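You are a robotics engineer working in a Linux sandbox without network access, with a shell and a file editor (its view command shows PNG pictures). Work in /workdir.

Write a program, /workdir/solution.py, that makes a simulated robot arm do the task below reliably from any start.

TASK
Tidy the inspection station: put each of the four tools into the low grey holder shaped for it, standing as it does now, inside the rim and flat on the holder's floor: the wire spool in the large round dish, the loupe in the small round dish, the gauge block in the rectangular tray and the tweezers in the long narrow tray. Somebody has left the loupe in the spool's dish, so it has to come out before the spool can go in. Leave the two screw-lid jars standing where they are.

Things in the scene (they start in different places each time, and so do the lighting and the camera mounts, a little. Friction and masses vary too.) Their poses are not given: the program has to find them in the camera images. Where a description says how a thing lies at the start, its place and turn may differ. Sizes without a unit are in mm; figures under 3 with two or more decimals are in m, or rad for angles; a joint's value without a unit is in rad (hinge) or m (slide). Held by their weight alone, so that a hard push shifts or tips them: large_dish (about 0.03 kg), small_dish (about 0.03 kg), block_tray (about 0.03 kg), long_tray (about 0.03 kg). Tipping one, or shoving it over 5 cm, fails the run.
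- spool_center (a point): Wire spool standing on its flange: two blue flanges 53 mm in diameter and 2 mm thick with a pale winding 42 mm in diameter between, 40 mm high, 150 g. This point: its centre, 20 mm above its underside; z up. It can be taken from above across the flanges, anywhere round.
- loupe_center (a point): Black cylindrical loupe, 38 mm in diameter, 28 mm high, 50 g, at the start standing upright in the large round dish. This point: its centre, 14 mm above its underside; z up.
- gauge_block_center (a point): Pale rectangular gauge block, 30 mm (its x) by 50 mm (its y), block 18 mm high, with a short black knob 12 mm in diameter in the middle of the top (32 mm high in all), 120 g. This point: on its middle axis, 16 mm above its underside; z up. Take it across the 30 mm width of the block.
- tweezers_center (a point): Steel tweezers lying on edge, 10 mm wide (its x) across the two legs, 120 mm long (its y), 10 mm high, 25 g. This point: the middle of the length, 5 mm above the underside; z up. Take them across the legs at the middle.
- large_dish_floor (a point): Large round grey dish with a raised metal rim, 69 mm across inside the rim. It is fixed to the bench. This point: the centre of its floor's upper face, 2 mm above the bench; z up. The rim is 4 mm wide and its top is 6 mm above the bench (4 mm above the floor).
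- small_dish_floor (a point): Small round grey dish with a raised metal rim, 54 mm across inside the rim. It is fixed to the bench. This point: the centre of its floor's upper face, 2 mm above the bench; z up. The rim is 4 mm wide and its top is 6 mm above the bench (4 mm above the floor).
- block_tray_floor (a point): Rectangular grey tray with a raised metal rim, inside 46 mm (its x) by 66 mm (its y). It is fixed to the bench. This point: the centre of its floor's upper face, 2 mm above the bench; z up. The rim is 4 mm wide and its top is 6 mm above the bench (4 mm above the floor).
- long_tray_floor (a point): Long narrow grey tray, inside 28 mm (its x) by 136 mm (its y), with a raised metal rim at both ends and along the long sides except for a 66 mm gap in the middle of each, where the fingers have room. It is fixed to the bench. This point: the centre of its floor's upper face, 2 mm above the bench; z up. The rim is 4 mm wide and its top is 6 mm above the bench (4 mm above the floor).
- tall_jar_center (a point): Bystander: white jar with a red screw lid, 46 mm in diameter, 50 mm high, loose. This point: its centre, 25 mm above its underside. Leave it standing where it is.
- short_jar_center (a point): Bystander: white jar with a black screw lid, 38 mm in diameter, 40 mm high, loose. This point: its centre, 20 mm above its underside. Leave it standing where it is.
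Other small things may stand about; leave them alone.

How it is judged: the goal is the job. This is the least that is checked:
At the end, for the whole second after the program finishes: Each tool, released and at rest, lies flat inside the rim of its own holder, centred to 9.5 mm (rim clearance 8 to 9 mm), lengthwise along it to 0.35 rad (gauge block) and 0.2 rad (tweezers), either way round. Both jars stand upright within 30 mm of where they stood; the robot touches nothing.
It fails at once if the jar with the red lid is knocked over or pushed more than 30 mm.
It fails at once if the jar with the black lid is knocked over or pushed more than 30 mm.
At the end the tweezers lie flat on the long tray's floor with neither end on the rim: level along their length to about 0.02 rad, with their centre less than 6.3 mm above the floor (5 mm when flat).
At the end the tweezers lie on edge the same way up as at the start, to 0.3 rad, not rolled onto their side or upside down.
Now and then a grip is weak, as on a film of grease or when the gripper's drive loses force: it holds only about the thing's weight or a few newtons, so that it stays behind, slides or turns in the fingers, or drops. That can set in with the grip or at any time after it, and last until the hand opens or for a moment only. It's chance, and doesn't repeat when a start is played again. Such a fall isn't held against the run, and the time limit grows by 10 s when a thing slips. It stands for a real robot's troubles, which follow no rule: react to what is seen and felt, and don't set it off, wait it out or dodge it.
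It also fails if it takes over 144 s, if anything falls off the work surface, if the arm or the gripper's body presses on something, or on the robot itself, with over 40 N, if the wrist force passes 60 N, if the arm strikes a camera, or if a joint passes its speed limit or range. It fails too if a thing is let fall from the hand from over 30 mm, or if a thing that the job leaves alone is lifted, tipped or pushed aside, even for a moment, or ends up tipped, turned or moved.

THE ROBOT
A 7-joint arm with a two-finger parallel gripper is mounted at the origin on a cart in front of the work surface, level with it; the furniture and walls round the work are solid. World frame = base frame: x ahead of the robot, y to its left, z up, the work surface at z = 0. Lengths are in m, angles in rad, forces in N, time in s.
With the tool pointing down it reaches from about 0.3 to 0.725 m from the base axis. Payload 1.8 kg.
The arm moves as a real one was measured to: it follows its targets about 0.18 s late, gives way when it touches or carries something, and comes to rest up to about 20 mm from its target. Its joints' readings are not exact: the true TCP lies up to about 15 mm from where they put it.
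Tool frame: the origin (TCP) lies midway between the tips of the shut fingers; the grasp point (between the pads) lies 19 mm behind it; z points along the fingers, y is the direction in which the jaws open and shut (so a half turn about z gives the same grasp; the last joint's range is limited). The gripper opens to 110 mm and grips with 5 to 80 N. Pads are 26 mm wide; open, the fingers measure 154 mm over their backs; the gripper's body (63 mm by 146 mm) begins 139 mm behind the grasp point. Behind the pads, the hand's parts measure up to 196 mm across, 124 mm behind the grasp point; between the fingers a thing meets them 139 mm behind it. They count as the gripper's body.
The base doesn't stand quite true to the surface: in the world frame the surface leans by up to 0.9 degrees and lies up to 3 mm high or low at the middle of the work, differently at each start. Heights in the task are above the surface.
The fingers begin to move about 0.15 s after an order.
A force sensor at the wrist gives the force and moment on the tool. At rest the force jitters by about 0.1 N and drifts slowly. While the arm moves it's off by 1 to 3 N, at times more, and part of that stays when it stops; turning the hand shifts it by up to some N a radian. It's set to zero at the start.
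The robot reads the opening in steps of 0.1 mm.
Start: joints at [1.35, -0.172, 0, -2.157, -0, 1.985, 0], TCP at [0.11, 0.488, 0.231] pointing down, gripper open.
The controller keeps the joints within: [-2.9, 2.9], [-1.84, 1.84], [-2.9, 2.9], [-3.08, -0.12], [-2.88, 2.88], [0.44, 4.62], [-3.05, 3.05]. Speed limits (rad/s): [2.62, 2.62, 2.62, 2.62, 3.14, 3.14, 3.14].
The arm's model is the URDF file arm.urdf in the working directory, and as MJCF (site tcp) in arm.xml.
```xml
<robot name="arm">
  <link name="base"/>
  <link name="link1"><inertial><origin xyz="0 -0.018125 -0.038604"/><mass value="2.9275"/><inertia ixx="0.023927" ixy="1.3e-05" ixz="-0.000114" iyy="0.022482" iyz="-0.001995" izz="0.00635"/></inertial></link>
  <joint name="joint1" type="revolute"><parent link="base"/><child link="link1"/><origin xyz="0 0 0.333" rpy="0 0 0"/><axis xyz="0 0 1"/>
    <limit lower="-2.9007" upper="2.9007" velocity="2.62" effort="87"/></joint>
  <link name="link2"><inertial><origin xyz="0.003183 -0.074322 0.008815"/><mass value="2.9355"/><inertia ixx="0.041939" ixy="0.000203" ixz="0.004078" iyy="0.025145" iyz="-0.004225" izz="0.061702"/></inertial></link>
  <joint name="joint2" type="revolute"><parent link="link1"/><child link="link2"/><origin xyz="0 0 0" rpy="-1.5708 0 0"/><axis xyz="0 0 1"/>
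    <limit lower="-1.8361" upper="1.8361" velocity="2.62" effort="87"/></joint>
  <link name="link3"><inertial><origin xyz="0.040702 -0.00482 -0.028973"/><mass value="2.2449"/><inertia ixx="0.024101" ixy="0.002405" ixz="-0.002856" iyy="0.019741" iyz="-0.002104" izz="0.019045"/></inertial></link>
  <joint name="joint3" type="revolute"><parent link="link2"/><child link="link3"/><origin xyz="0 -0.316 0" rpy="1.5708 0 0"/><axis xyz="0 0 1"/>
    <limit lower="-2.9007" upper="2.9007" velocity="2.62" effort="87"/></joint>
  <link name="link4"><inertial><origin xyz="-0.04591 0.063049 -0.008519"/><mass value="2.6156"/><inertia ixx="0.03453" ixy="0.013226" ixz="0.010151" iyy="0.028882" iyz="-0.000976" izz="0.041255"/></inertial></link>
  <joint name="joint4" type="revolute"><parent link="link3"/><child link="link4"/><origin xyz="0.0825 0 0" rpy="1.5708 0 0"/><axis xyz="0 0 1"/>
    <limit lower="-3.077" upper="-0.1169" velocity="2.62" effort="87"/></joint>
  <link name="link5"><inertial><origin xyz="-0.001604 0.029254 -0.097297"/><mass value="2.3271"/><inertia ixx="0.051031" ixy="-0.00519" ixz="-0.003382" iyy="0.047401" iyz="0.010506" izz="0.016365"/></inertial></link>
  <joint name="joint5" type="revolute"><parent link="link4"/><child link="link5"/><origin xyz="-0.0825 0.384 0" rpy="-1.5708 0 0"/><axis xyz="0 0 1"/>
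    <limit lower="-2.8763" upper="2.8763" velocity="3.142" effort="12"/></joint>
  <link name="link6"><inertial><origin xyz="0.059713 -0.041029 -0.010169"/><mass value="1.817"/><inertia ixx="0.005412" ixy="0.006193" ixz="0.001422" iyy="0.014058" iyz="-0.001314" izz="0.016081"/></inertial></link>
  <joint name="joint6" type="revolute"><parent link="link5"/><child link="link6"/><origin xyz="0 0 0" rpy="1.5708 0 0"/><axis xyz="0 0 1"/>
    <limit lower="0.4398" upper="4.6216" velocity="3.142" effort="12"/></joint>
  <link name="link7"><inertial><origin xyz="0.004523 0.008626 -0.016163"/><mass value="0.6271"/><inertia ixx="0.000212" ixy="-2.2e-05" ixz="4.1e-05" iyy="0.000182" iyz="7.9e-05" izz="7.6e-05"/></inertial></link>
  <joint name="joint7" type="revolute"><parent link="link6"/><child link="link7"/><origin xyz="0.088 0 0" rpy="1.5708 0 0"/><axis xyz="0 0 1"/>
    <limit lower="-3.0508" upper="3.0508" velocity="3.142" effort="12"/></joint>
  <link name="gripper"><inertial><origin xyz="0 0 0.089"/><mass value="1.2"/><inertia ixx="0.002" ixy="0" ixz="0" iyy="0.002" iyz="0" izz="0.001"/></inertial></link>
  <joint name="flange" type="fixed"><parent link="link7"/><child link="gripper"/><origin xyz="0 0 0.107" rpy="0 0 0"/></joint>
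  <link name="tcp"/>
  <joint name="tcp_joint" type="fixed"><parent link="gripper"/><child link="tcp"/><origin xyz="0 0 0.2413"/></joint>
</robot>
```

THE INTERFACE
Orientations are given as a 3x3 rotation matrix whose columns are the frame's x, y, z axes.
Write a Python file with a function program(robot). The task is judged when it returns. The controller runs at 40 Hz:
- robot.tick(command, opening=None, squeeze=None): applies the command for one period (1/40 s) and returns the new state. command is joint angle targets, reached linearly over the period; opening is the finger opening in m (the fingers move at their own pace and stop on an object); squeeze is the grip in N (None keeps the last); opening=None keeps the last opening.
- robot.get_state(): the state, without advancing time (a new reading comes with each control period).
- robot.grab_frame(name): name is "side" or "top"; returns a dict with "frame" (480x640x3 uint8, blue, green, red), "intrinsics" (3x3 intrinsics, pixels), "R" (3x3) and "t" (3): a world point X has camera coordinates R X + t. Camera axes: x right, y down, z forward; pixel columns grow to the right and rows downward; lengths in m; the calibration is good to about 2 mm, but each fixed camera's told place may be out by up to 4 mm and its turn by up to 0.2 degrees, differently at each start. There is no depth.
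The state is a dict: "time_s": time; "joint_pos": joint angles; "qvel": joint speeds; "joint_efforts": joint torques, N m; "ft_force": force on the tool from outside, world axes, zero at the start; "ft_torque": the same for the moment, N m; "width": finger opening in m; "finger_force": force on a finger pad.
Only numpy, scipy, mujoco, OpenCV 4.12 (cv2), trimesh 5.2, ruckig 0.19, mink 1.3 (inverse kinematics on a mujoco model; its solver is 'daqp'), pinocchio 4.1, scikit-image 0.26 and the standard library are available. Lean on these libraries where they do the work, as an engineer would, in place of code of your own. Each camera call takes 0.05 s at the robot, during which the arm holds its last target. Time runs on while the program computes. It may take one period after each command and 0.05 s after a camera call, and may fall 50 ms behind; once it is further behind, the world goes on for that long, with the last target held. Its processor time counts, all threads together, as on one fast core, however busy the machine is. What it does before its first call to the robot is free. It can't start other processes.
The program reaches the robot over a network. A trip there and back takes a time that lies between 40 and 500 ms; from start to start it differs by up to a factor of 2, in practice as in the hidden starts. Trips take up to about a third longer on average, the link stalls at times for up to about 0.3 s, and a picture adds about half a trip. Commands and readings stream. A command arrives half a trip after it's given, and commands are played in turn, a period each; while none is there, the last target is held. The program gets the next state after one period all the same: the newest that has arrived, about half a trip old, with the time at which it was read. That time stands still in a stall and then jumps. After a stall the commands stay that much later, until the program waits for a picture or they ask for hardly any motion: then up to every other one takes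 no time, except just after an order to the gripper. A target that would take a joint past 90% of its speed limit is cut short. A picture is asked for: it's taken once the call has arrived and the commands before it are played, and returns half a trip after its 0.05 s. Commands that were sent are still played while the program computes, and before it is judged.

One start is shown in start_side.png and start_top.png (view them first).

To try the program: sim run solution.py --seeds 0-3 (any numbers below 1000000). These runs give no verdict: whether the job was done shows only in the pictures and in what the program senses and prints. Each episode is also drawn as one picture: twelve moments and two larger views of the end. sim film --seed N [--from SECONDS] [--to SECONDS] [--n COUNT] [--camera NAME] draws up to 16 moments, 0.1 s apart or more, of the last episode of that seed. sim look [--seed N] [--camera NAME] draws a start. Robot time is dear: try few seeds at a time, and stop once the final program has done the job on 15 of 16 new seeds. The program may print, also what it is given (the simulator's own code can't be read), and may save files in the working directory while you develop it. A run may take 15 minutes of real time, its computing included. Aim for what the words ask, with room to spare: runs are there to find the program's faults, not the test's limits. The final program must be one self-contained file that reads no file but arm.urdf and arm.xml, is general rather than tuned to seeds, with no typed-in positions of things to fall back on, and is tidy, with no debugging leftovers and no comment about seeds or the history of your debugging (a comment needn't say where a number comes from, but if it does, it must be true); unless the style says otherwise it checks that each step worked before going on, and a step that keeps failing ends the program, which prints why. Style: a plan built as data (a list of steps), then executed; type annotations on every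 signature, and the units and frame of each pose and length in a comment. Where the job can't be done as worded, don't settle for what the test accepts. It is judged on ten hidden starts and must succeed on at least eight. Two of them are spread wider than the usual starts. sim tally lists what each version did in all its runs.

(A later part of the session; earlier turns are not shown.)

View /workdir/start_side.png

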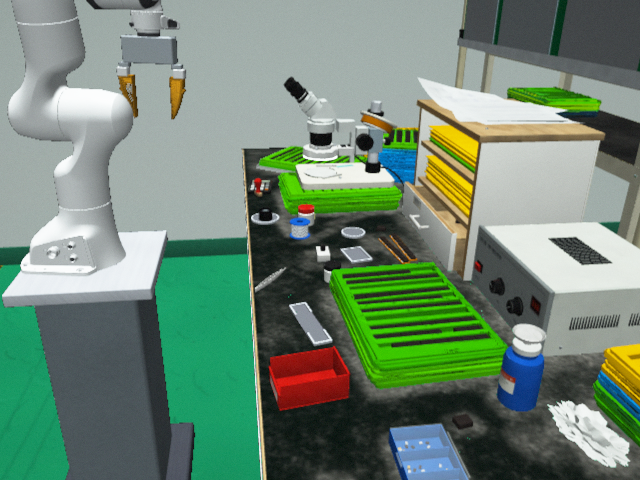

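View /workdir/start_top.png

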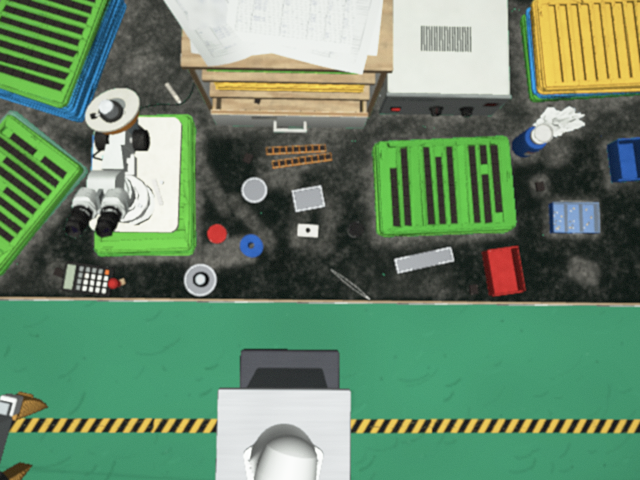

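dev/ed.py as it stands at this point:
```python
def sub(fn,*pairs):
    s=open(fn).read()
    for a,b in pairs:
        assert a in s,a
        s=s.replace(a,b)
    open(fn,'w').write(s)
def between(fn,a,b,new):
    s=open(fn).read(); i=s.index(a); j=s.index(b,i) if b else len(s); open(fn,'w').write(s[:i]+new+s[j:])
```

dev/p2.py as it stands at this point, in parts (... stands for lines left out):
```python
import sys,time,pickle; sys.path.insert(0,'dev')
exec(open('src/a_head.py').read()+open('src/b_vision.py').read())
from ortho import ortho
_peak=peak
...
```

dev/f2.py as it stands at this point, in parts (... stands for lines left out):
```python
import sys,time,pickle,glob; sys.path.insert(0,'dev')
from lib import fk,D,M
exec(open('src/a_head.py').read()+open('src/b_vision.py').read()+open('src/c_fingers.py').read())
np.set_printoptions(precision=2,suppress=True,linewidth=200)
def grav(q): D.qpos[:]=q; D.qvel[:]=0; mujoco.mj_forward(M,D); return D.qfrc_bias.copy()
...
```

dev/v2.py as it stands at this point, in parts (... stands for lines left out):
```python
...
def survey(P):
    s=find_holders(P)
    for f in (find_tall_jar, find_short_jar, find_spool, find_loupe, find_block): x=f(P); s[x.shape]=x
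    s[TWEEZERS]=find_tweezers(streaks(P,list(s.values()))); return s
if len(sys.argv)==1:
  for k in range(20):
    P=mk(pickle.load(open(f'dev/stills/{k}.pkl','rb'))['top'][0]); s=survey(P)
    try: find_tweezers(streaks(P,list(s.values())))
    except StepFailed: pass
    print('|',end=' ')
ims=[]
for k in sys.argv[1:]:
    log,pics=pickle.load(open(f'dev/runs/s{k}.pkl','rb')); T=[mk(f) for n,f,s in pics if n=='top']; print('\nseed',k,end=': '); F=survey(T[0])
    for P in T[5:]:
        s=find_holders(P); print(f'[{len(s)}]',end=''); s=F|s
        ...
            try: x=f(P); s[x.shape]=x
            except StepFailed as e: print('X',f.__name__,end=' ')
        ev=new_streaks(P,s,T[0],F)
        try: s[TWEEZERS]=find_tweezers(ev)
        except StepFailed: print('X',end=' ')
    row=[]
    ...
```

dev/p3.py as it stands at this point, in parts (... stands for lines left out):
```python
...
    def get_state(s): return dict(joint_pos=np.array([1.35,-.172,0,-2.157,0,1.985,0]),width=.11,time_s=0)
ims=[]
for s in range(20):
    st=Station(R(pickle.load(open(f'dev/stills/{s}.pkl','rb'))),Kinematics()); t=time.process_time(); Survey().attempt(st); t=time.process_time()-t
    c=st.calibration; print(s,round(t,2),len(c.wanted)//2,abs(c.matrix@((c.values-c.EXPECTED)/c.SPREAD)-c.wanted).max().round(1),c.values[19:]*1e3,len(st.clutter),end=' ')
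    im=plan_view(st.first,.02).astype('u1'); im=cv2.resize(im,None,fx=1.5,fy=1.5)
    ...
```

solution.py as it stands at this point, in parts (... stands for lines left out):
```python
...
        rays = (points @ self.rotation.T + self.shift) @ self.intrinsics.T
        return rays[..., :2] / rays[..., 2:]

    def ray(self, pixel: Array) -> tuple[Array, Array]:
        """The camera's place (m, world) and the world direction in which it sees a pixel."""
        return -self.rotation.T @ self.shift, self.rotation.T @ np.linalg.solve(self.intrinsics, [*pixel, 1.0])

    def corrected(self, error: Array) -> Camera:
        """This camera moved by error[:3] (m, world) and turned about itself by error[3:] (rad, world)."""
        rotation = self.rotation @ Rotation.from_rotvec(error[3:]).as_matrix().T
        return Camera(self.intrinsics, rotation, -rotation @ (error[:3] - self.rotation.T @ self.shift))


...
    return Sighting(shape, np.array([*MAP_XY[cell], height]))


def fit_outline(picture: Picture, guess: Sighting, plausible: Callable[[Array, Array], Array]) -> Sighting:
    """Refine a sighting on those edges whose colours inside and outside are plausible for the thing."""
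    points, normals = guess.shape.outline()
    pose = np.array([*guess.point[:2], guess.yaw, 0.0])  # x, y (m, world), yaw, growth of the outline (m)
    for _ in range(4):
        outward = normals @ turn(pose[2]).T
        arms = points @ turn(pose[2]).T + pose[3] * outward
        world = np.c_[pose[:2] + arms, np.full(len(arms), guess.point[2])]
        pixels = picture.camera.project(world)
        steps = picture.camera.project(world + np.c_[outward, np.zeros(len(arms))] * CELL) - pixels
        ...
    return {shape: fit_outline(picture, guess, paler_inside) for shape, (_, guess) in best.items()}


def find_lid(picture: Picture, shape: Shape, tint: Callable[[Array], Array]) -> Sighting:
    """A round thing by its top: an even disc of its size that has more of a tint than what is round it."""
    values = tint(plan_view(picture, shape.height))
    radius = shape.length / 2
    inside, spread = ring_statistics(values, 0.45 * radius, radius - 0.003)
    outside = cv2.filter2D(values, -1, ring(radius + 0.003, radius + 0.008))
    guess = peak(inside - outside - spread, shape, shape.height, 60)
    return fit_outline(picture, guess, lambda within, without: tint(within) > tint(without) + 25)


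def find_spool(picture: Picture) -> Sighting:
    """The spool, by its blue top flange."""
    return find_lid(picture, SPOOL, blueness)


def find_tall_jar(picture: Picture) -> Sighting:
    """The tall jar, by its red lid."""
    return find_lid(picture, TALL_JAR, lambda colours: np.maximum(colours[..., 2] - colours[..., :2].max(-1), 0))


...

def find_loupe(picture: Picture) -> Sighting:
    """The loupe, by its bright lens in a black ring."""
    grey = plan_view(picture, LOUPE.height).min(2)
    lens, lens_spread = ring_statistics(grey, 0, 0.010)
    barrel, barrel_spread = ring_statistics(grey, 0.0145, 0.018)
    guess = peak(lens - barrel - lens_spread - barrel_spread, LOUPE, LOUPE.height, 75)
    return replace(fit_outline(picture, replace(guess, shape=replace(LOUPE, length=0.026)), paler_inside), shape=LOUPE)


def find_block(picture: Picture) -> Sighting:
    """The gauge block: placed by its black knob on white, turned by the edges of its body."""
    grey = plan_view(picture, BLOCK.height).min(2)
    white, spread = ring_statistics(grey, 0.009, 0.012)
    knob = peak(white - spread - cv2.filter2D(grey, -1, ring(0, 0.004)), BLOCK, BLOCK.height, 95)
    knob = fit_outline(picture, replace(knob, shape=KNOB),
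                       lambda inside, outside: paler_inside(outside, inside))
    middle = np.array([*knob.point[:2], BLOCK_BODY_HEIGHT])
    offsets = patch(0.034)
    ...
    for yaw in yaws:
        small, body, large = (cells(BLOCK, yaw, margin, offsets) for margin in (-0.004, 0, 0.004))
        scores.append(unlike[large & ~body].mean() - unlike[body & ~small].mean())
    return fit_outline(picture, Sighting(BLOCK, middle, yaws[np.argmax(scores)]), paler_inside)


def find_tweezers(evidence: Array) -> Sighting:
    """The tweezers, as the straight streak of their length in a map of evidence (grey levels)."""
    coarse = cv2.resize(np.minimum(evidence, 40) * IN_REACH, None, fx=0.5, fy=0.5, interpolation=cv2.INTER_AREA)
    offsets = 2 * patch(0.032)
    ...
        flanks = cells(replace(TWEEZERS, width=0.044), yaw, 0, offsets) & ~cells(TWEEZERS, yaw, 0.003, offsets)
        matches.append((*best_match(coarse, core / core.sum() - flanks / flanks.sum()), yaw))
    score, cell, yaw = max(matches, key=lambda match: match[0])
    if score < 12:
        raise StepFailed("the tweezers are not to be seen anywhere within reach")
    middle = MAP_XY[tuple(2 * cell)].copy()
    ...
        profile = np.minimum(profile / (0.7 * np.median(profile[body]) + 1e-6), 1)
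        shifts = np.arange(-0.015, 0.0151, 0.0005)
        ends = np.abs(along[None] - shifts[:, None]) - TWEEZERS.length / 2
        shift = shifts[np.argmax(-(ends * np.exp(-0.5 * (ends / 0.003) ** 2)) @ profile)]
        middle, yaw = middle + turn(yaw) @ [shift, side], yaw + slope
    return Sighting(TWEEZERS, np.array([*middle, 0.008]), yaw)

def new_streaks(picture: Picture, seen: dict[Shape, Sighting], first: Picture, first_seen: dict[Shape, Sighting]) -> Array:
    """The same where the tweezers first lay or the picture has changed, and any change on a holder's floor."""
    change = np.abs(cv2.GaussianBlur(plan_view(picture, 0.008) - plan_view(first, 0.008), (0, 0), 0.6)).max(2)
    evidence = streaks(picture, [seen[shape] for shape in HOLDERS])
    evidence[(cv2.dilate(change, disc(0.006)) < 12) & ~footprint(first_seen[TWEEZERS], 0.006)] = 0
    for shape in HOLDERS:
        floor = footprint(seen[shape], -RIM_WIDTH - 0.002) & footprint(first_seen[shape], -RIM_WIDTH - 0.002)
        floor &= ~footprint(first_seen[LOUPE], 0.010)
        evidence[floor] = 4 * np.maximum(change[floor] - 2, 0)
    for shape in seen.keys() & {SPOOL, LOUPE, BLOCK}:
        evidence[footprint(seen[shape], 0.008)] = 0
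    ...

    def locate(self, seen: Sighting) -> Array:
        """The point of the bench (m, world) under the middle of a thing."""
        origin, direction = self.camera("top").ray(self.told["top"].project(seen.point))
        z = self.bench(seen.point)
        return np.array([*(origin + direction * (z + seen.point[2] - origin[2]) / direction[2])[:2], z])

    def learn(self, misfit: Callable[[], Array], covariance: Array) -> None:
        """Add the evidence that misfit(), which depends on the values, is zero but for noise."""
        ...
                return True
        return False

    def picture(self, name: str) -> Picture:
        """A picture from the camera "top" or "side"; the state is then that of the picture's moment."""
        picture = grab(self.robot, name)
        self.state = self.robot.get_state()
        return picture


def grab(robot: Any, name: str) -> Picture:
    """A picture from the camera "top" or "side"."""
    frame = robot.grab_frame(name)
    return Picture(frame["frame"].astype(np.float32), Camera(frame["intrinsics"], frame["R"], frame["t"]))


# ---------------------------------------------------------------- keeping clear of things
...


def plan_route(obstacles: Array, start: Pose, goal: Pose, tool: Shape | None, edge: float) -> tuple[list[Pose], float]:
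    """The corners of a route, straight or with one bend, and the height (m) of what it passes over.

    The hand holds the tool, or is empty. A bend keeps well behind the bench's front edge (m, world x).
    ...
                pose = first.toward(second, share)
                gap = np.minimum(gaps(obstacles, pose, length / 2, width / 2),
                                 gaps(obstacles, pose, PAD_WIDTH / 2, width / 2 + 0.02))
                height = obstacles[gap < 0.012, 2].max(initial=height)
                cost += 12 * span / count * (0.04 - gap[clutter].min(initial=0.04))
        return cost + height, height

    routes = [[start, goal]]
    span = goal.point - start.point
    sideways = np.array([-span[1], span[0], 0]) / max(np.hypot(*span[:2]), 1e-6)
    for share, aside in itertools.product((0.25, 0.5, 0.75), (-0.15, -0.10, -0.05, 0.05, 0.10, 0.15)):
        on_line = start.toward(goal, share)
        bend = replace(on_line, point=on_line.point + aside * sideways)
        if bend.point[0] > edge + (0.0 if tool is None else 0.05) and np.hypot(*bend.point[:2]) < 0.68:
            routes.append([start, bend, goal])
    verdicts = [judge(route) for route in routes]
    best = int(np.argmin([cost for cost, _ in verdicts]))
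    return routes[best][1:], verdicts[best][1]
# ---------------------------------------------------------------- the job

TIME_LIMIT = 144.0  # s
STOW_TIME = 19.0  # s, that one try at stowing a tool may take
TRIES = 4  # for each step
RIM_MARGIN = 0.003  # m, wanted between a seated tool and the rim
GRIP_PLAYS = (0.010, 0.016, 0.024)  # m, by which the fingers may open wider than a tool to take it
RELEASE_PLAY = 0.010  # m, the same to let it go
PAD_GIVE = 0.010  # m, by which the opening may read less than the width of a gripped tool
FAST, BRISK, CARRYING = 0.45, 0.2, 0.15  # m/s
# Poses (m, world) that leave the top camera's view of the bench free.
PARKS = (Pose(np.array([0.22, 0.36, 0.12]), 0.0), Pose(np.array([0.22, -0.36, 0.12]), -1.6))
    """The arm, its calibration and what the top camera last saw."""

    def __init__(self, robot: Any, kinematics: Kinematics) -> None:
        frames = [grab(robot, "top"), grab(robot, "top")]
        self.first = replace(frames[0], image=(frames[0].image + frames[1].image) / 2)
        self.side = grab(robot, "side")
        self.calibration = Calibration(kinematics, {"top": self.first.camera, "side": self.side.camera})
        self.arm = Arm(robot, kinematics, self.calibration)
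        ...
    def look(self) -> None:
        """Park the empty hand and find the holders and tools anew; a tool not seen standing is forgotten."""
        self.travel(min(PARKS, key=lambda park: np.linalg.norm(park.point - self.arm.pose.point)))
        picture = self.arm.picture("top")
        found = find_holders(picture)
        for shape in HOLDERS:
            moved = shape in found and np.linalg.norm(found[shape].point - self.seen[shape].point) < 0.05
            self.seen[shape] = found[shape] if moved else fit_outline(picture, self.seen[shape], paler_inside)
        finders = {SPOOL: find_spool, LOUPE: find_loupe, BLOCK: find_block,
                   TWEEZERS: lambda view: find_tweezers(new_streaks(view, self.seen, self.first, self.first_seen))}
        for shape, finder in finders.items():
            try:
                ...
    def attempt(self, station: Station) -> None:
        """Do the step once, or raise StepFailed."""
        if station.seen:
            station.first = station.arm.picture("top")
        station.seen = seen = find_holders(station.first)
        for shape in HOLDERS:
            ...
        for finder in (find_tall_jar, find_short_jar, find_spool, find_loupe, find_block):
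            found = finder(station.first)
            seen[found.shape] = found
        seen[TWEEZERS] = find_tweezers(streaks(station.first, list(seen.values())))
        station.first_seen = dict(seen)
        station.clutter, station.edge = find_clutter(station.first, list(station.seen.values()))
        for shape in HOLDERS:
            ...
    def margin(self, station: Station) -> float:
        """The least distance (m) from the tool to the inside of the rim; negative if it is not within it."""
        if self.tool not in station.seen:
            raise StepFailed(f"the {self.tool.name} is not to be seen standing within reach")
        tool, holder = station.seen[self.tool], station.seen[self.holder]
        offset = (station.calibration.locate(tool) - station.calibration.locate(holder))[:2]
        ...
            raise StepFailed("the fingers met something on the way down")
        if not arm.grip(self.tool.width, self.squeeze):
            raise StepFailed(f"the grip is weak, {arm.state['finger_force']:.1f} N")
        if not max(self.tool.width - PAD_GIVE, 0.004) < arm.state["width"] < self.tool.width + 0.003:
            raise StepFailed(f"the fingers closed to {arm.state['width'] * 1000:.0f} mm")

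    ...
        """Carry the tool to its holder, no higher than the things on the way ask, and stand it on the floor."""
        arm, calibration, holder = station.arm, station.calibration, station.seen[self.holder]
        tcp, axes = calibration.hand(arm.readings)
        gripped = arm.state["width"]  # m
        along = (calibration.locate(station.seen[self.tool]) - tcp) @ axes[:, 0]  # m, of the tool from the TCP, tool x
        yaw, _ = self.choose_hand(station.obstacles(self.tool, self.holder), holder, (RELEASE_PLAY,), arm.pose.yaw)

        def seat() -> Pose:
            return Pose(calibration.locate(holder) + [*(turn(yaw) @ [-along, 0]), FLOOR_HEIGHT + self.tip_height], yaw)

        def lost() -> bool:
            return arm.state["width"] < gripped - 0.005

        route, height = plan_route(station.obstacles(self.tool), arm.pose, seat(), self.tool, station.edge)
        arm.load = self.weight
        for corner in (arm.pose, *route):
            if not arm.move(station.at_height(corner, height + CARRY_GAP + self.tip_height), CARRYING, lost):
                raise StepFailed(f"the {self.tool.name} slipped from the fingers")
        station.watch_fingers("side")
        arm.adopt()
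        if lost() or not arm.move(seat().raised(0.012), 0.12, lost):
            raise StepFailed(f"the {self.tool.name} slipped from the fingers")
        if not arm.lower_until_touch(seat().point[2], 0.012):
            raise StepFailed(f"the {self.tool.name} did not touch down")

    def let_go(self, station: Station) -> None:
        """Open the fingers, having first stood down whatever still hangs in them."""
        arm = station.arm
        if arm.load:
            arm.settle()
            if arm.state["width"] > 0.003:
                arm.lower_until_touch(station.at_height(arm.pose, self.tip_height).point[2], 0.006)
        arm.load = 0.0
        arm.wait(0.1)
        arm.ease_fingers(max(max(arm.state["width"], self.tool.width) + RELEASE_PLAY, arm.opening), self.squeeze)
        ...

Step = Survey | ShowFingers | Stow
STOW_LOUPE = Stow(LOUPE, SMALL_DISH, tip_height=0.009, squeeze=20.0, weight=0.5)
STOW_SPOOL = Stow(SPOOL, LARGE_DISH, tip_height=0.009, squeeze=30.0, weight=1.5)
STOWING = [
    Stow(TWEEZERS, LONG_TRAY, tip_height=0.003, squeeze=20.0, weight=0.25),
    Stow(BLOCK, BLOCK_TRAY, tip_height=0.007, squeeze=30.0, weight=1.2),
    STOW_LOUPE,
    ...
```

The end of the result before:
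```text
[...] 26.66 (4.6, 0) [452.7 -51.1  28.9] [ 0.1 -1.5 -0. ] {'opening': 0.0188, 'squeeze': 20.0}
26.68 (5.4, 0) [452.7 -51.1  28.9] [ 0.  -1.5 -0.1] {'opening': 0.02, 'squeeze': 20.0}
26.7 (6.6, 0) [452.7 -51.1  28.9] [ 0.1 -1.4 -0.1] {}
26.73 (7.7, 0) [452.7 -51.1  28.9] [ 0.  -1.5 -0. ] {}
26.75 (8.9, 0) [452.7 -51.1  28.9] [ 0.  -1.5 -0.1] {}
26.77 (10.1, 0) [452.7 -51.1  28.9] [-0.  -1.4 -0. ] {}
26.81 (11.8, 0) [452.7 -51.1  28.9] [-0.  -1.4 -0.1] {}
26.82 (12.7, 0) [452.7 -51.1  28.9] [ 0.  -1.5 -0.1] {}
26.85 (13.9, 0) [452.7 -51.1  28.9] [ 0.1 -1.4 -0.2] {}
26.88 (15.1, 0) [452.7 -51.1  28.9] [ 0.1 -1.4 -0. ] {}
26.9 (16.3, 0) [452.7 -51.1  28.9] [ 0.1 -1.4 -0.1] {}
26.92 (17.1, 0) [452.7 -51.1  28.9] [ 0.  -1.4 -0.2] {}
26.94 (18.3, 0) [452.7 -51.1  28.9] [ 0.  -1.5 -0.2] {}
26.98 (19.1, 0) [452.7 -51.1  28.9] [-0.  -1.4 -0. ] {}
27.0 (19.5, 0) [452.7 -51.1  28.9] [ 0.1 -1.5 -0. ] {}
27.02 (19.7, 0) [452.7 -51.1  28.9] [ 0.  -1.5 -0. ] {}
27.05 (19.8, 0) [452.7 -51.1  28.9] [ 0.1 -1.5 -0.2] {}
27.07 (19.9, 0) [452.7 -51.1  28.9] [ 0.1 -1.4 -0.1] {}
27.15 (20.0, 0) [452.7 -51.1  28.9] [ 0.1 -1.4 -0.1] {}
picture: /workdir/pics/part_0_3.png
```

```bash
cd /workdir; cat > dev/v3.py <<'E'
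import sys,pickle; sys.path.insert(0,'.')
from solution import *
mk=lambda f:Picture(f['frame'].astype('f4'),Camera(f['intrinsics'],f['R'],f['t']))
rows=[]
for k in (0,1,2,3,4,5):
    log,pics=pickle.load(open(f'dev/runs/s{k}.pkl','rb')); T=[mk(f) for n,f,s in pics if n=='top']
    first=(T[0].image+T[1].image)/2; h=find_holders(T[0])[LONG_TRAY]
    a,b=np.meshgrid(np.arange(-.08,.08,.00025),np.arange(-.025,.025,.00025)); W=np.dstack([np.dstack([a,b])@turn(h.yaw).T+h.point[:2],0*a+.008]); px=T[0].camera.project(W).astype('f4')
    d=T[-1].image-first; g=lambda im:cv2.remap(im,px,None,cv2.INTER_LINEAR)
    e=cv2.GaussianBlur(np.linalg.norm(cv2.GaussianBlur(d,(0,0),.5),axis=2),(0,0),.5)
    rows.append(np.hstack([g(T[-1].image),128+8*g(d),np.dstack([g(e)*15]*3)]).clip(0,255).astype('u1'))
cv2.imwrite('/tmp/a.png',np.vstack(rows))
E
python dev/v3.py
```

View /tmp/a.png

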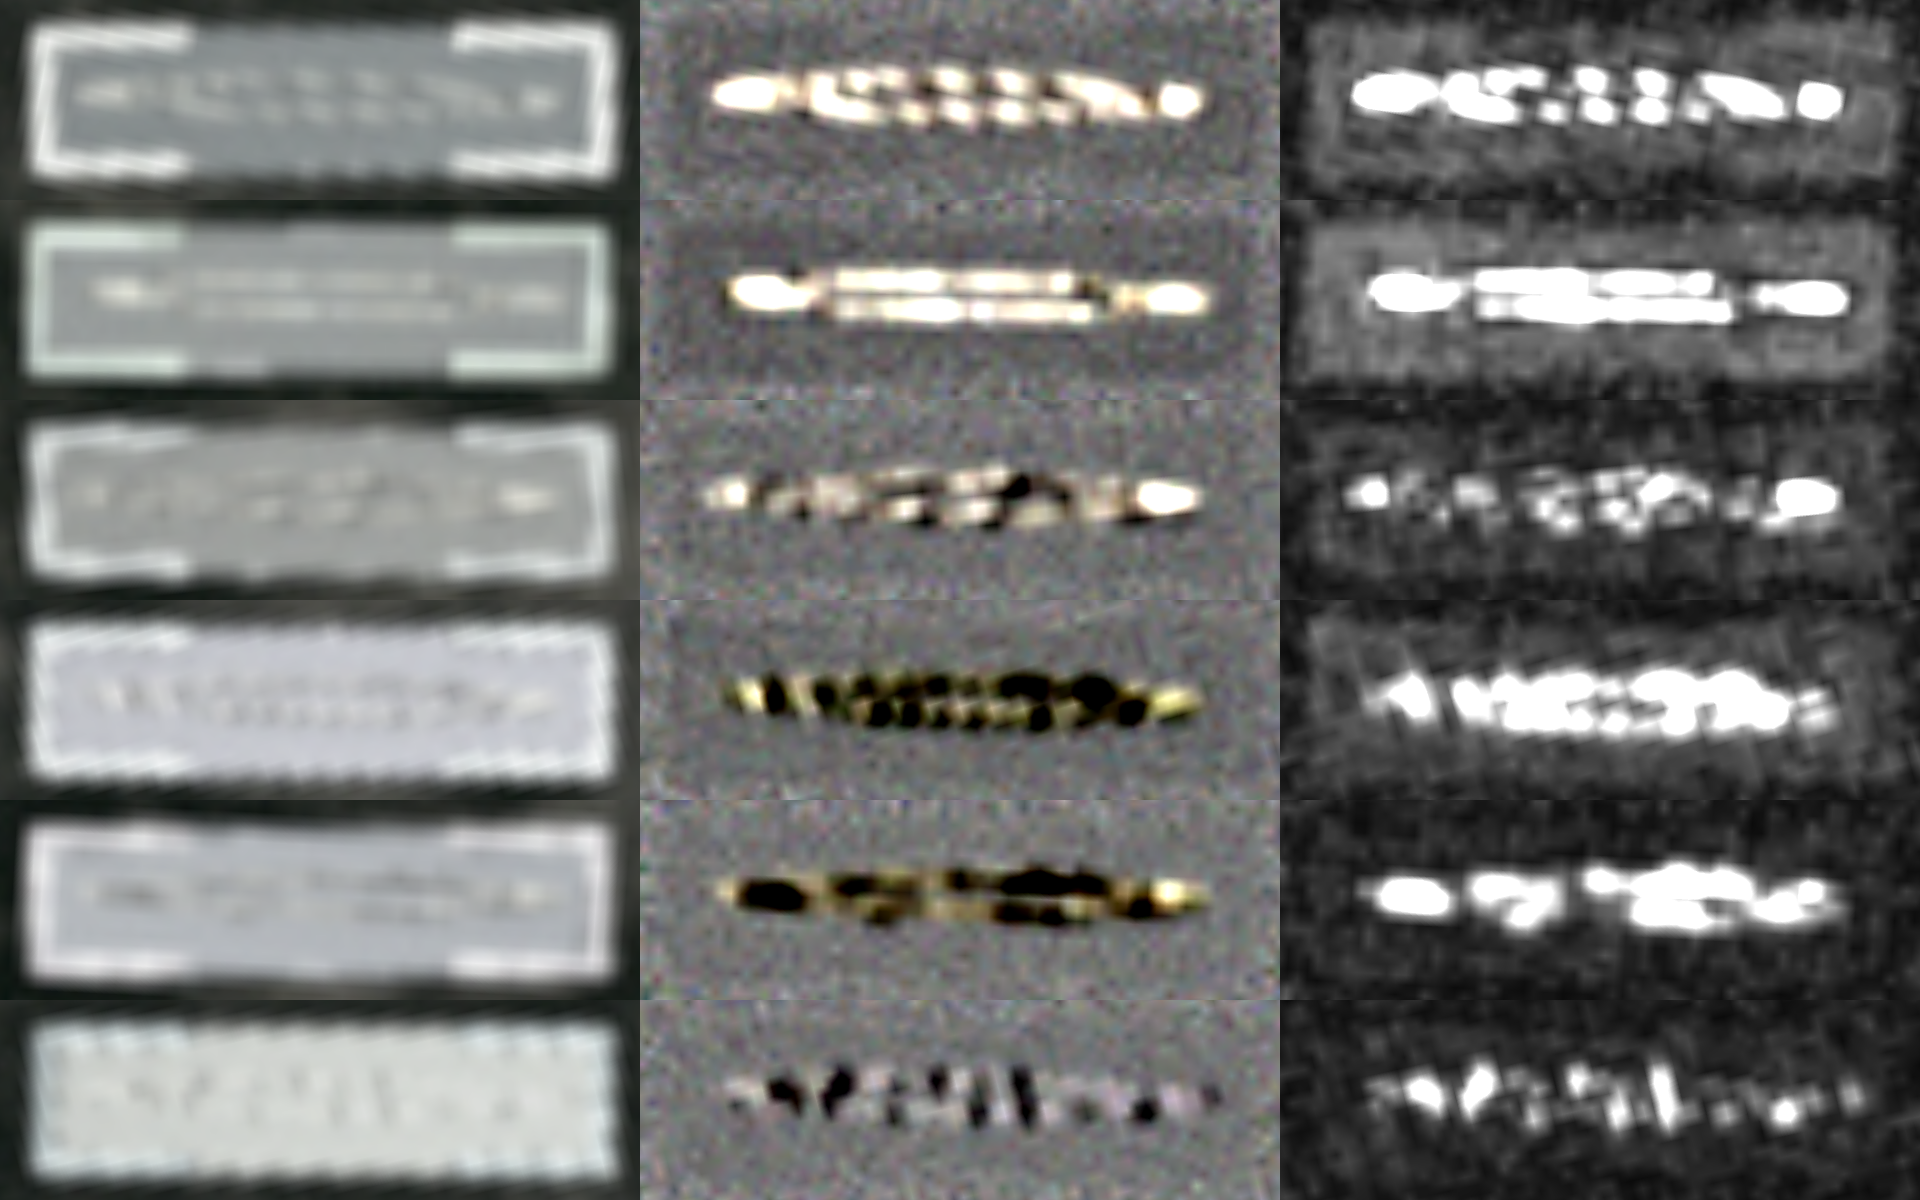

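```bash
cd /workdir; python - <<'E'
import sys; sys.path.insert(0,'dev')
from ed import *
V='src/b_vision.py'
sub(V,('''def fit_outline(picture: Picture, guess: Sighting, plausible: Callable[[Array, Array], Array]) -> Sighting:
    """Refine a sighting on those edges whose colours inside and outside are plausible for the thing."""
    points, normals = guess.shape.outline()
''','''def fit_outline(picture: Picture, guess: Sighting, plausible: Callable[[Array, Array], Array], depth: float = 0.0) -> Sighting:
    """Refine a sighting on those edges whose colours inside and outside are plausible for the thing.

    On the side that faces the camera, the outline is taken to lie lower by depth (m).
    """
    points, normals = guess.shape.outline()
    to_camera = (picture.camera.place - guess.point)[:2]
'''),
("np.full(len(arms), guess.point[2])]","guess.point[2] - depth * (outward @ to_camera > 0)]"),
('''    def ray(self, pixel: Array) -> tuple[Array, Array]:
        """The camera's place (m, world) and the world direction in which it sees a pixel."""
        return -self.rotation.T @ self.shift, self.rotation.T @ np.linalg.solve(self.intrinsics, [*pixel, 1.0])
''','''    @property
    def place(self) -> Array:
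        """Where the camera is (m, world)."""
        return -self.rotation.T @ self.shift

    def point_at(self, pixel: Array, z: float) -> Array:
        """The world point (m) with this z that a pixel shows."""
        direction = self.rotation.T @ np.linalg.solve(self.intrinsics, [*pixel, 1.0])
        return self.place + direction * (z - self.place[2]) / direction[2]
'''),("(error[:3] - self.rotation.T @ self.shift)","(self.place + error[:3])"),
("tint: Callable[[Array], Array]) -> Sighting:","tint: Callable[[Array], Array], depth: float) -> Sighting:"),
('''"""A round thing by its top: an even disc of its size that has more of a tint than what is round it."""''','''"""A round thing by an even disc of a tint, which reaches down by depth (m) from its top."""'''),
("tint(without) + 25)","tint(without) + 25, depth)"),("SPOOL, blueness)","SPOOL, blueness, SPOOL.height)"),("by its blue top flange","by its blue flanges"),(".max(-1), 0))",".max(-1), 0), 0.01)"),
('''    grey = plan_view(picture, LOUPE.height).min(2)''','''    height = 0.017  # m, at which the lens appears when seen through the barrel
    grey = plan_view(picture, height).min(2)'''),("LOUPE, LOUPE.height, 75)","LOUPE, height, 75)"),
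('''    grey = plan_view(picture, BLOCK.height).min(2)''','''    height = (BLOCK.height + BLOCK_BODY_HEIGHT) / 2  # m, of the knob's middle
    grey = plan_view(picture, height).min(2)'''),
('''BLOCK, BLOCK.height, 95)
    knob = fit_outline(picture, replace(knob, shape=KNOB),
                       lambda inside, outside: paler_inside(outside, inside))''','''BLOCK, height, 95)
    knob = fit_outline(picture, replace(knob, shape=KNOB), lambda inside, outside: paler_inside(outside, inside))'''),
("    return fit_outline(picture, Sighting(BLOCK, middle, yaws[np.argmax(scores)]), paler_inside)","    return Sighting(BLOCK, knob.point, fit_outline(picture, Sighting(BLOCK, middle, yaws[np.argmax(scores)]), paler_inside).yaw)"),
("def find_tweezers(evidence: Array)","def find_tweezers(evidence: Array, least: float)"),("in a map of evidence (grey levels).","in a map of evidence, if it scores least or more."),("score < 12","score < least"),
("shift = shifts[np.argmax(-(ends * np.exp(-0.5 * (ends / 0.003) ** 2)) @ profile)]","shift = shifts[np.argmin((np.tanh(ends / 0.003) + ends / 0.003 * np.exp(-0.5 * (ends / 0.003) ** 2)) @ profile)]"),
("    change = np.abs(cv2.GaussianBlur(plan_view(picture, 0.008) - plan_view(first, 0.008), (0, 0), 0.6)).max(2)","    change = cv2.GaussianBlur(plan_view(picture, 0.008) - plan_view(first, 0.008), (0, 0), 0.6)"),
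("cv2.dilate(change, disc(0.006))","cv2.dilate(np.abs(change).max(2), disc(0.006))"),
("        evidence[floor] = 4 * np.maximum(change[floor] - 2, 0)","""        if floor.any():
            drift = np.median(change[floor], axis=0)  # of the exposure
            evidence[floor] = np.clip(6 * (np.linalg.norm(change[floor] - drift, axis=1) - 2.0), 0, 50)"""))
sub('src/c_fingers.py',('''        origin, direction = self.camera("top").ray(self.told["top"].project(seen.point))
        z = self.bench(seen.point)
        return np.array([*(origin + direction * (z + seen.point[2] - origin[2]) / direction[2])[:2], z])
''','''        pixel = self.told["top"].project(seen.point)
        return self.camera("top").point_at(pixel, self.bench(seen.point) + seen.point[2]) - [0, 0, seen.point[2]]
'''))
M='src/e_motion.py'
sub(M,('''def grab(robot: Any, name: str) -> Picture:
    """A picture from the camera "top" or "side"."""
    frame = robot.grab_frame(name)
    return Picture(frame["frame"].astype(np.float32), Camera(frame["intrinsics"], frame["R"], frame["t"]))
''','''def grab(robot: Any, name: str, count: int = 1) -> Picture:
    """The mean of count pictures from the camera "top" or "side"."""
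    frames = [robot.grab_frame(name) for _ in range(count)]
    image = np.mean([frame["frame"] for frame in frames], axis=0, dtype=np.float32)
    return Picture(image, Camera(frames[0]["intrinsics"], frames[0]["R"], frames[0]["t"]))
'''),("def picture(self, name: str)","def picture(self, name: str, count: int = 1)"),("grab(self.robot, name)","grab(self.robot, name, count)"),
('''"""A picture from the camera "top" or "side"; the state is then that of the picture's moment."""''','''"""The mean of count pictures from a camera; the state is then that of the last one's moment."""'''),
("firm >= 5","firm >= 10"),
("straight or with one bend, and","straight or with up to two bends, and"),
("                height = obstacles[gap < 0.012, 2].max(initial=height)\n                cost += 12 * span / count * (0.04 - gap[clutter].min(initial=0.04))",
"                height = obstacles[gap < 0.012, 2].max(initial=height)\n                cost += span / count * (12 * (0.04 - gap[clutter].min(initial=0.04)) + 0.2 * (gap < 0.012).any())"))
between(M,"    for share, aside in itertools","    verdicts =","""    for shares, aside in itertools.product(([0.25], [0.5], [0.75], [0.15, 0.85]), (-0.13, -0.09, -0.06, -0.03, 0.03, 0.06, 0.09, 0.13)):
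        on_line = [start.toward(goal, share) for share in shares]
        bends = [replace(pose, point=pose.point + aside * sideways) for pose in on_line]
        if all(bend.point[0] > edge + (0.0 if tool is None else 0.04) and np.hypot(*bend.point[:2]) < 0.68 for bend in bends):
            routes.append([start, *bends, goal])
""")
J='src/f_job.py'
sub(J,('''        frames = [grab(robot, "top"), grab(robot, "top")]
        self.first = replace(frames[0], image=(frames[0].image + frames[1].image) / 2)
''','''        self.first = grab(robot, "top", 3)
'''),('picture = self.arm.picture("top")','picture = self.arm.picture("top", 2)'),('station.arm.picture("top")','station.arm.picture("top", 3)'),
("self.first, self.first_seen))}","self.first, self.first_seen), 7)}"),("list(seen.values())))\n        station.first_seen","list(seen.values())), 20)\n        station.first_seen"),
("TRIES = 4","TRIES = 6"),("RIM_MARGIN = 0.003","RIM_MARGIN = 0.0025"),("STOW_TIME = 19.0","STOW_TIME = 20.0"),
("PAD_GIVE = 0.010  # m, by which the opening may read less than the width of a gripped tool\n",""),
('max(self.tool.width - PAD_GIVE, 0.004) < arm.state["width"]','0.55 * self.tool.width < arm.state["width"]'),
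('        gripped = arm.state["width"]  # m\n',''),
('return arm.state["width"] < gripped - 0.005','''return arm.state["width"] < 0.45 * self.tool.width

        def failing() -> bool:
            weak = arm.state["finger_force"] < 0.25 * self.squeeze
            return lost() or weak and gaps(tall, arm.pose, *reach).min(initial=1.0) > 0.008'''),
("        yaw, _ = self","        obstacles = station.obstacles(self.tool)\n        tall = obstacles[obstacles[:, 2] > TWEEZERS.height]  # what the tool can't be set down on\n        reach = max(self.tool.length, PAD_WIDTH) / 2, self.tool.width / 2 + 0.02  # m, of tool and fingers, tool x and y\n        yaw, _ = self"),
("plan_route(station.obstacles(self.tool), arm.pose","plan_route(obstacles, arm.pose"),
('''CARRYING, lost):
                raise StepFailed(f"the {self.tool.name} slipped from the fingers")''','''CARRYING, failing):
                raise StepFailed("the grip failed on the way")'''),
('raise StepFailed(f"the {self.tool.name} slipped from the fingers")','raise StepFailed("the grip failed over the holder")'),
('f"the {self.tool.name} did not touch down"','"no touchdown was felt"'),
('f"the {self.tool.name} is not to be seen standing within reach"','"the tool is not to be seen standing within reach"'),
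('''        if arm.load:
            arm.settle()
            if arm.state["width"] > 0.003:
                arm.lower_until_touch(station.at_height(arm.pose, self.tip_height).point[2], 0.006)
''','''        if arm.load and arm.state["width"] > 0.003:
            blocked = arm.force_guard(5.0)
            low = station.at_height(arm.pose, self.tip_height + FLOOR_HEIGHT)
            if low.point[2] < arm.pose.point[2]:
                arm.move(low, 0.12, lambda: blocked() or arm.state["width"] < 0.003)
            arm.settle()
            if arm.state["width"] > 0.003 and not blocked():
                arm.lower_until_touch(low.point[2] - FLOOR_HEIGHT, 0.006)
            arm.adopt()
'''),("LONG_TRAY, tip_height=0.003, squeeze=20.0","LONG_TRAY, tip_height=0.003, squeeze=16.0"),("LARGE_DISH, tip_height=0.009, squeeze=30.0","LARGE_DISH, tip_height=0.009, squeeze=25.0"))
s=open('dev/v2.py').read()
s=s.replace('score < 12','score < least').replace("list(s.values()))); return","list(s.values())),20); return").replace("list(s.values())))\n    except","list(s.values())),20)\n    except").replace("find_tweezers(ev)","find_tweezers(ev,7)")
s=s.replace("""T=[mk(f) for n,f,s in pics if n=='top']; print""","""T=[mk(f) for n,f,s in pics if n=='top']; av=lambda L:Picture(np.mean([p.image for p in L],0),L[0].camera); T=T if OLD else [av(T[:3])]*5+[av(T[i:i+2]) for i in range(6,len(T),2)]; print""").replace("ims=[]\n","ims=[]; import os; OLD=os.environ.get('OLD')\n",1)
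s=s.replace("    row=[]","    e2=ev*~footprint(s[TWEEZERS],.01)\n    print('false:',end='')\n    try: find_tweezers(e2,99)\n    except StepFailed: pass\n    print([((s[t].point-s[h].point)[:2]*1e3).round(1).tolist() for h,t in ((LONG_TRAY,TWEEZERS),(BLOCK_TRAY,BLOCK),(SMALL_DISH,LOUPE),(LARGE_DISH,SPOOL))],end='')\n    row=[]")
open('dev/v2.py','w').write(s)
E
cat src/[a-f]_*.py > solution.py; python dev/v2.py; OLD=1 python dev/v2.py 0 1 2 3 4 5; echo;  sed -i "s/pickle.load(open(f'dev\/stills\/{s}.pkl','rb'))),/pickle.load(open(f'dev\/stills\/{s}.pkl','rb'))),/" dev/p3.py; python dev/p3.py
```

```text
32.3 15.9 | 30.1 17.4 | 29.6 17.1 | 25.0 15.8 | 30.0 16.4 | 32.6 16.3 | 29.7 17.7 | 29.2 17.2 | 30.1 16.2 | 27.6 16.6 | 25.0 16.4 | 29.7 15.9 | 31.6 16.1 | 32.9 17.3 | 30.2 16.4 | 25.5 16.4 | 31.3 16.4 | 32.7 16.4 | 29.1 16.3 | 31.3 16.2 | 
seed 0: 32.3 [4]33.9 [4]27.5 [4]27.5 [4]27.7 [4]27.1 false:4.1 [[0.7, -1.0], [-0.3, -0.5], [13.8, 152.2], [-209.7, -36.4]]
seed 1: 30.1 [4]27.6 [4]27.2 [4]27.6 [4]26.9 [4]27.6 [4]27.2 [4]27.7 false:4.8 [[1.2, -1.6], [-0.5, 0.2], [-1.4, 1.8], [-94.7, 191.9]]
seed 2: 29.6 [4]32.0 [4]33.0 [4]26.4 [4]26.2 [4]26.3 [4]26.3 [4]26.2 [4]26.1 false:2.9 [[1.0, -1.9], [23.0, -272.5], [0.5, 1.3], [-103.6, -58.0]]
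seed 3: 25.0 [4]30.4 [4]30.7 [4]30.3 [4]30.0 [4]30.2 [4]30.3 false:5.2 [[-0.5, 1.2], [107.3, -450.4], [2.3, 2.1], [-116.8, 145.4]]
seed 4: 30.0 [4]33.4 [4]33.6 [4]33.8 [4]27.4 false:3.5 [[1.0, 0.1], [1.4, 0.8], [-1.2, 1.7], [0.2, -0.6]]
seed 5: 32.6 [4]35.1 [4]35.9 [4]22.0 [4]22.5 [4]22.6 false:6.1 [[1.1, -0.7], [-1.1, -0.2], [-167.8, 255.6], [46.4, -234.4]]
0 0.41 4 0.4 [ 0.6 -1.9  8.4] 283 0.41 0.362 | lo 27 40 h 6 | sp 72 41 h 12 | ga 56 27 h 6 | tw 35 57 h 6 0.02
1 0.36 3 0.6 [-0.5 -8.3 -0.5] 343 0.58 0.356 | tw 23 27 h 52 | ga 10 38 h 6 | lo 25 45 h 42 | sp 21 21 h 6 0.03
2 0.49 4 0.6 [ 0.5  4.8 10.8] 293 0.57 0.362 | tw 14 63 h 6 | lo 39 44 h 20 | sp 20 54 h 6 | ga 43 10 h 6 0.02
3 0.48 3 27.8 [-0.3  0.3  1.3] 318 0.7 0.358 | tw 30 33 h 6 | lo 71 21 h 6 | sp 23 78 h 6 | ga 22 11 h 6 0.04
4 0.48 3 0.9 [ 0.  -5.2 -1.2] 325 0.75 0.356 | lo 44 39 h 42 | sp 28 36 h 20 | ga 29 10 h 6 | tw 49 22 h 6 0.04
5 0.46 3 0.6 [ 0.3  3.2 13. ] 284 0.46 0.358 | ga 36 31 h 6 | tw 29 20 h 6 | lo 39 34 h 42 | sp 60 41 h 6 0.01
6 0.38 4 0.5 [ 1.2 -7.7 -0.5] 313 0.43 0.358 | lo 45 56 h 12 | sp 34 55 h 12 | tw 32 35 h 6 | ga 30 29 h 6 0.02
7 0.36 3 0.5 [0.6 3.  9.8] 339 0.61 0.358 | ga 28 38 h 6 | tw 74 26 h 6 | lo 41 25 h 42 | sp 85 23 h 6 0.02
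8 0.56 4 0.2 [ 0.3 -3.9 -2.7] 290 0.74 0.358 | lo 20 29 h 12 | sp 46 23 h 12 | tw 23 60 h 6 | ga 44 25 h 6 0.02
9 0.57 3 0.6 [ 0.2 -5.  -4.6] 290 0.69 0.362 | tw 54 20 h 6 | ga 15 28 h 6 | lo 30 25 h 42 | sp 48 28 h 6 0.03
10 0.58 4 0.4 [ 0.8 -8.3  4.8] 298 0.7 0.358 | tw 18 22 h 6 | ga 61 30 h 6 | lo 20 25 h 6 | sp 21 50 h 6 0.03
11 0.57 4 0.6 [ 0.3  3.9 -4.8] 339 0.75 0.352 | tw 43 -2 h 60 | ga 22 28 h 6 | lo 43 28 h 42 | sp 37 26 h 42 0.03
12 0.53 3 0.6 [ 0.4  9.  -6.6] 331 0.68 0.358 | lo 28 23 h 42 | sp 30 32 h 12 | tw 49 23 h 6 | ga 44 10 h 6 0.03
13 0.56 3 0.6 [ 0.3 -5.3  3.9] 291 0.79 0.366 | lo 42 24 h 6 | sp 65 34 h 6 | tw 28 9 h 6 | ga 38 15 h 6 0.04
14 0.6 4 0.4 [-0.5  4.9 -3. ] 350 0.72 0.356 | tw 53 9 h 6 | ga 16 30 h 6 | lo 36 27 h 42 | sp 92 48 h 6 0.04
15 0.56 4 0.4 [-0.5  0.6 10.7] 290 0.53 0.36 | tw -1 23 h 52 | ga 38 44 h 6 | lo 26 35 h 6 | sp 22 49 h 6 0.03
16 0.53 4 0.9 [ 0.9 -1.8 -9. ] 328 0.88 0.354 | ga 39 25 h 6 | lo 18 21 h 12 | sp 21 26 h 12 | tw 33 86 h 6 0.04
17 0.4 2 0.2 [-0.4  3.4  8.5] 307 0.5 0.356 | ga 37 18 h 6 | tw 38 59 h 6 | lo 49 34 h 42 | sp 48 40 h 6 0.01
18 0.36 2 0.9 [ 0.9  4.7 -0.3] 348 0.55 0.358 | ga 13 16 h 42 | lo 20 22 h 42 | sp 44 26 h 6 | tw 60 19 h 6 0.04
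19 0.56 3 0.5 [-0.4  6.4  8.1] 314 0.75 0.36 | tw 60 25 h 6 | ga 12 8 h 42 | lo 36 45 h 42 | sp 47 35 h 6 0.04
```

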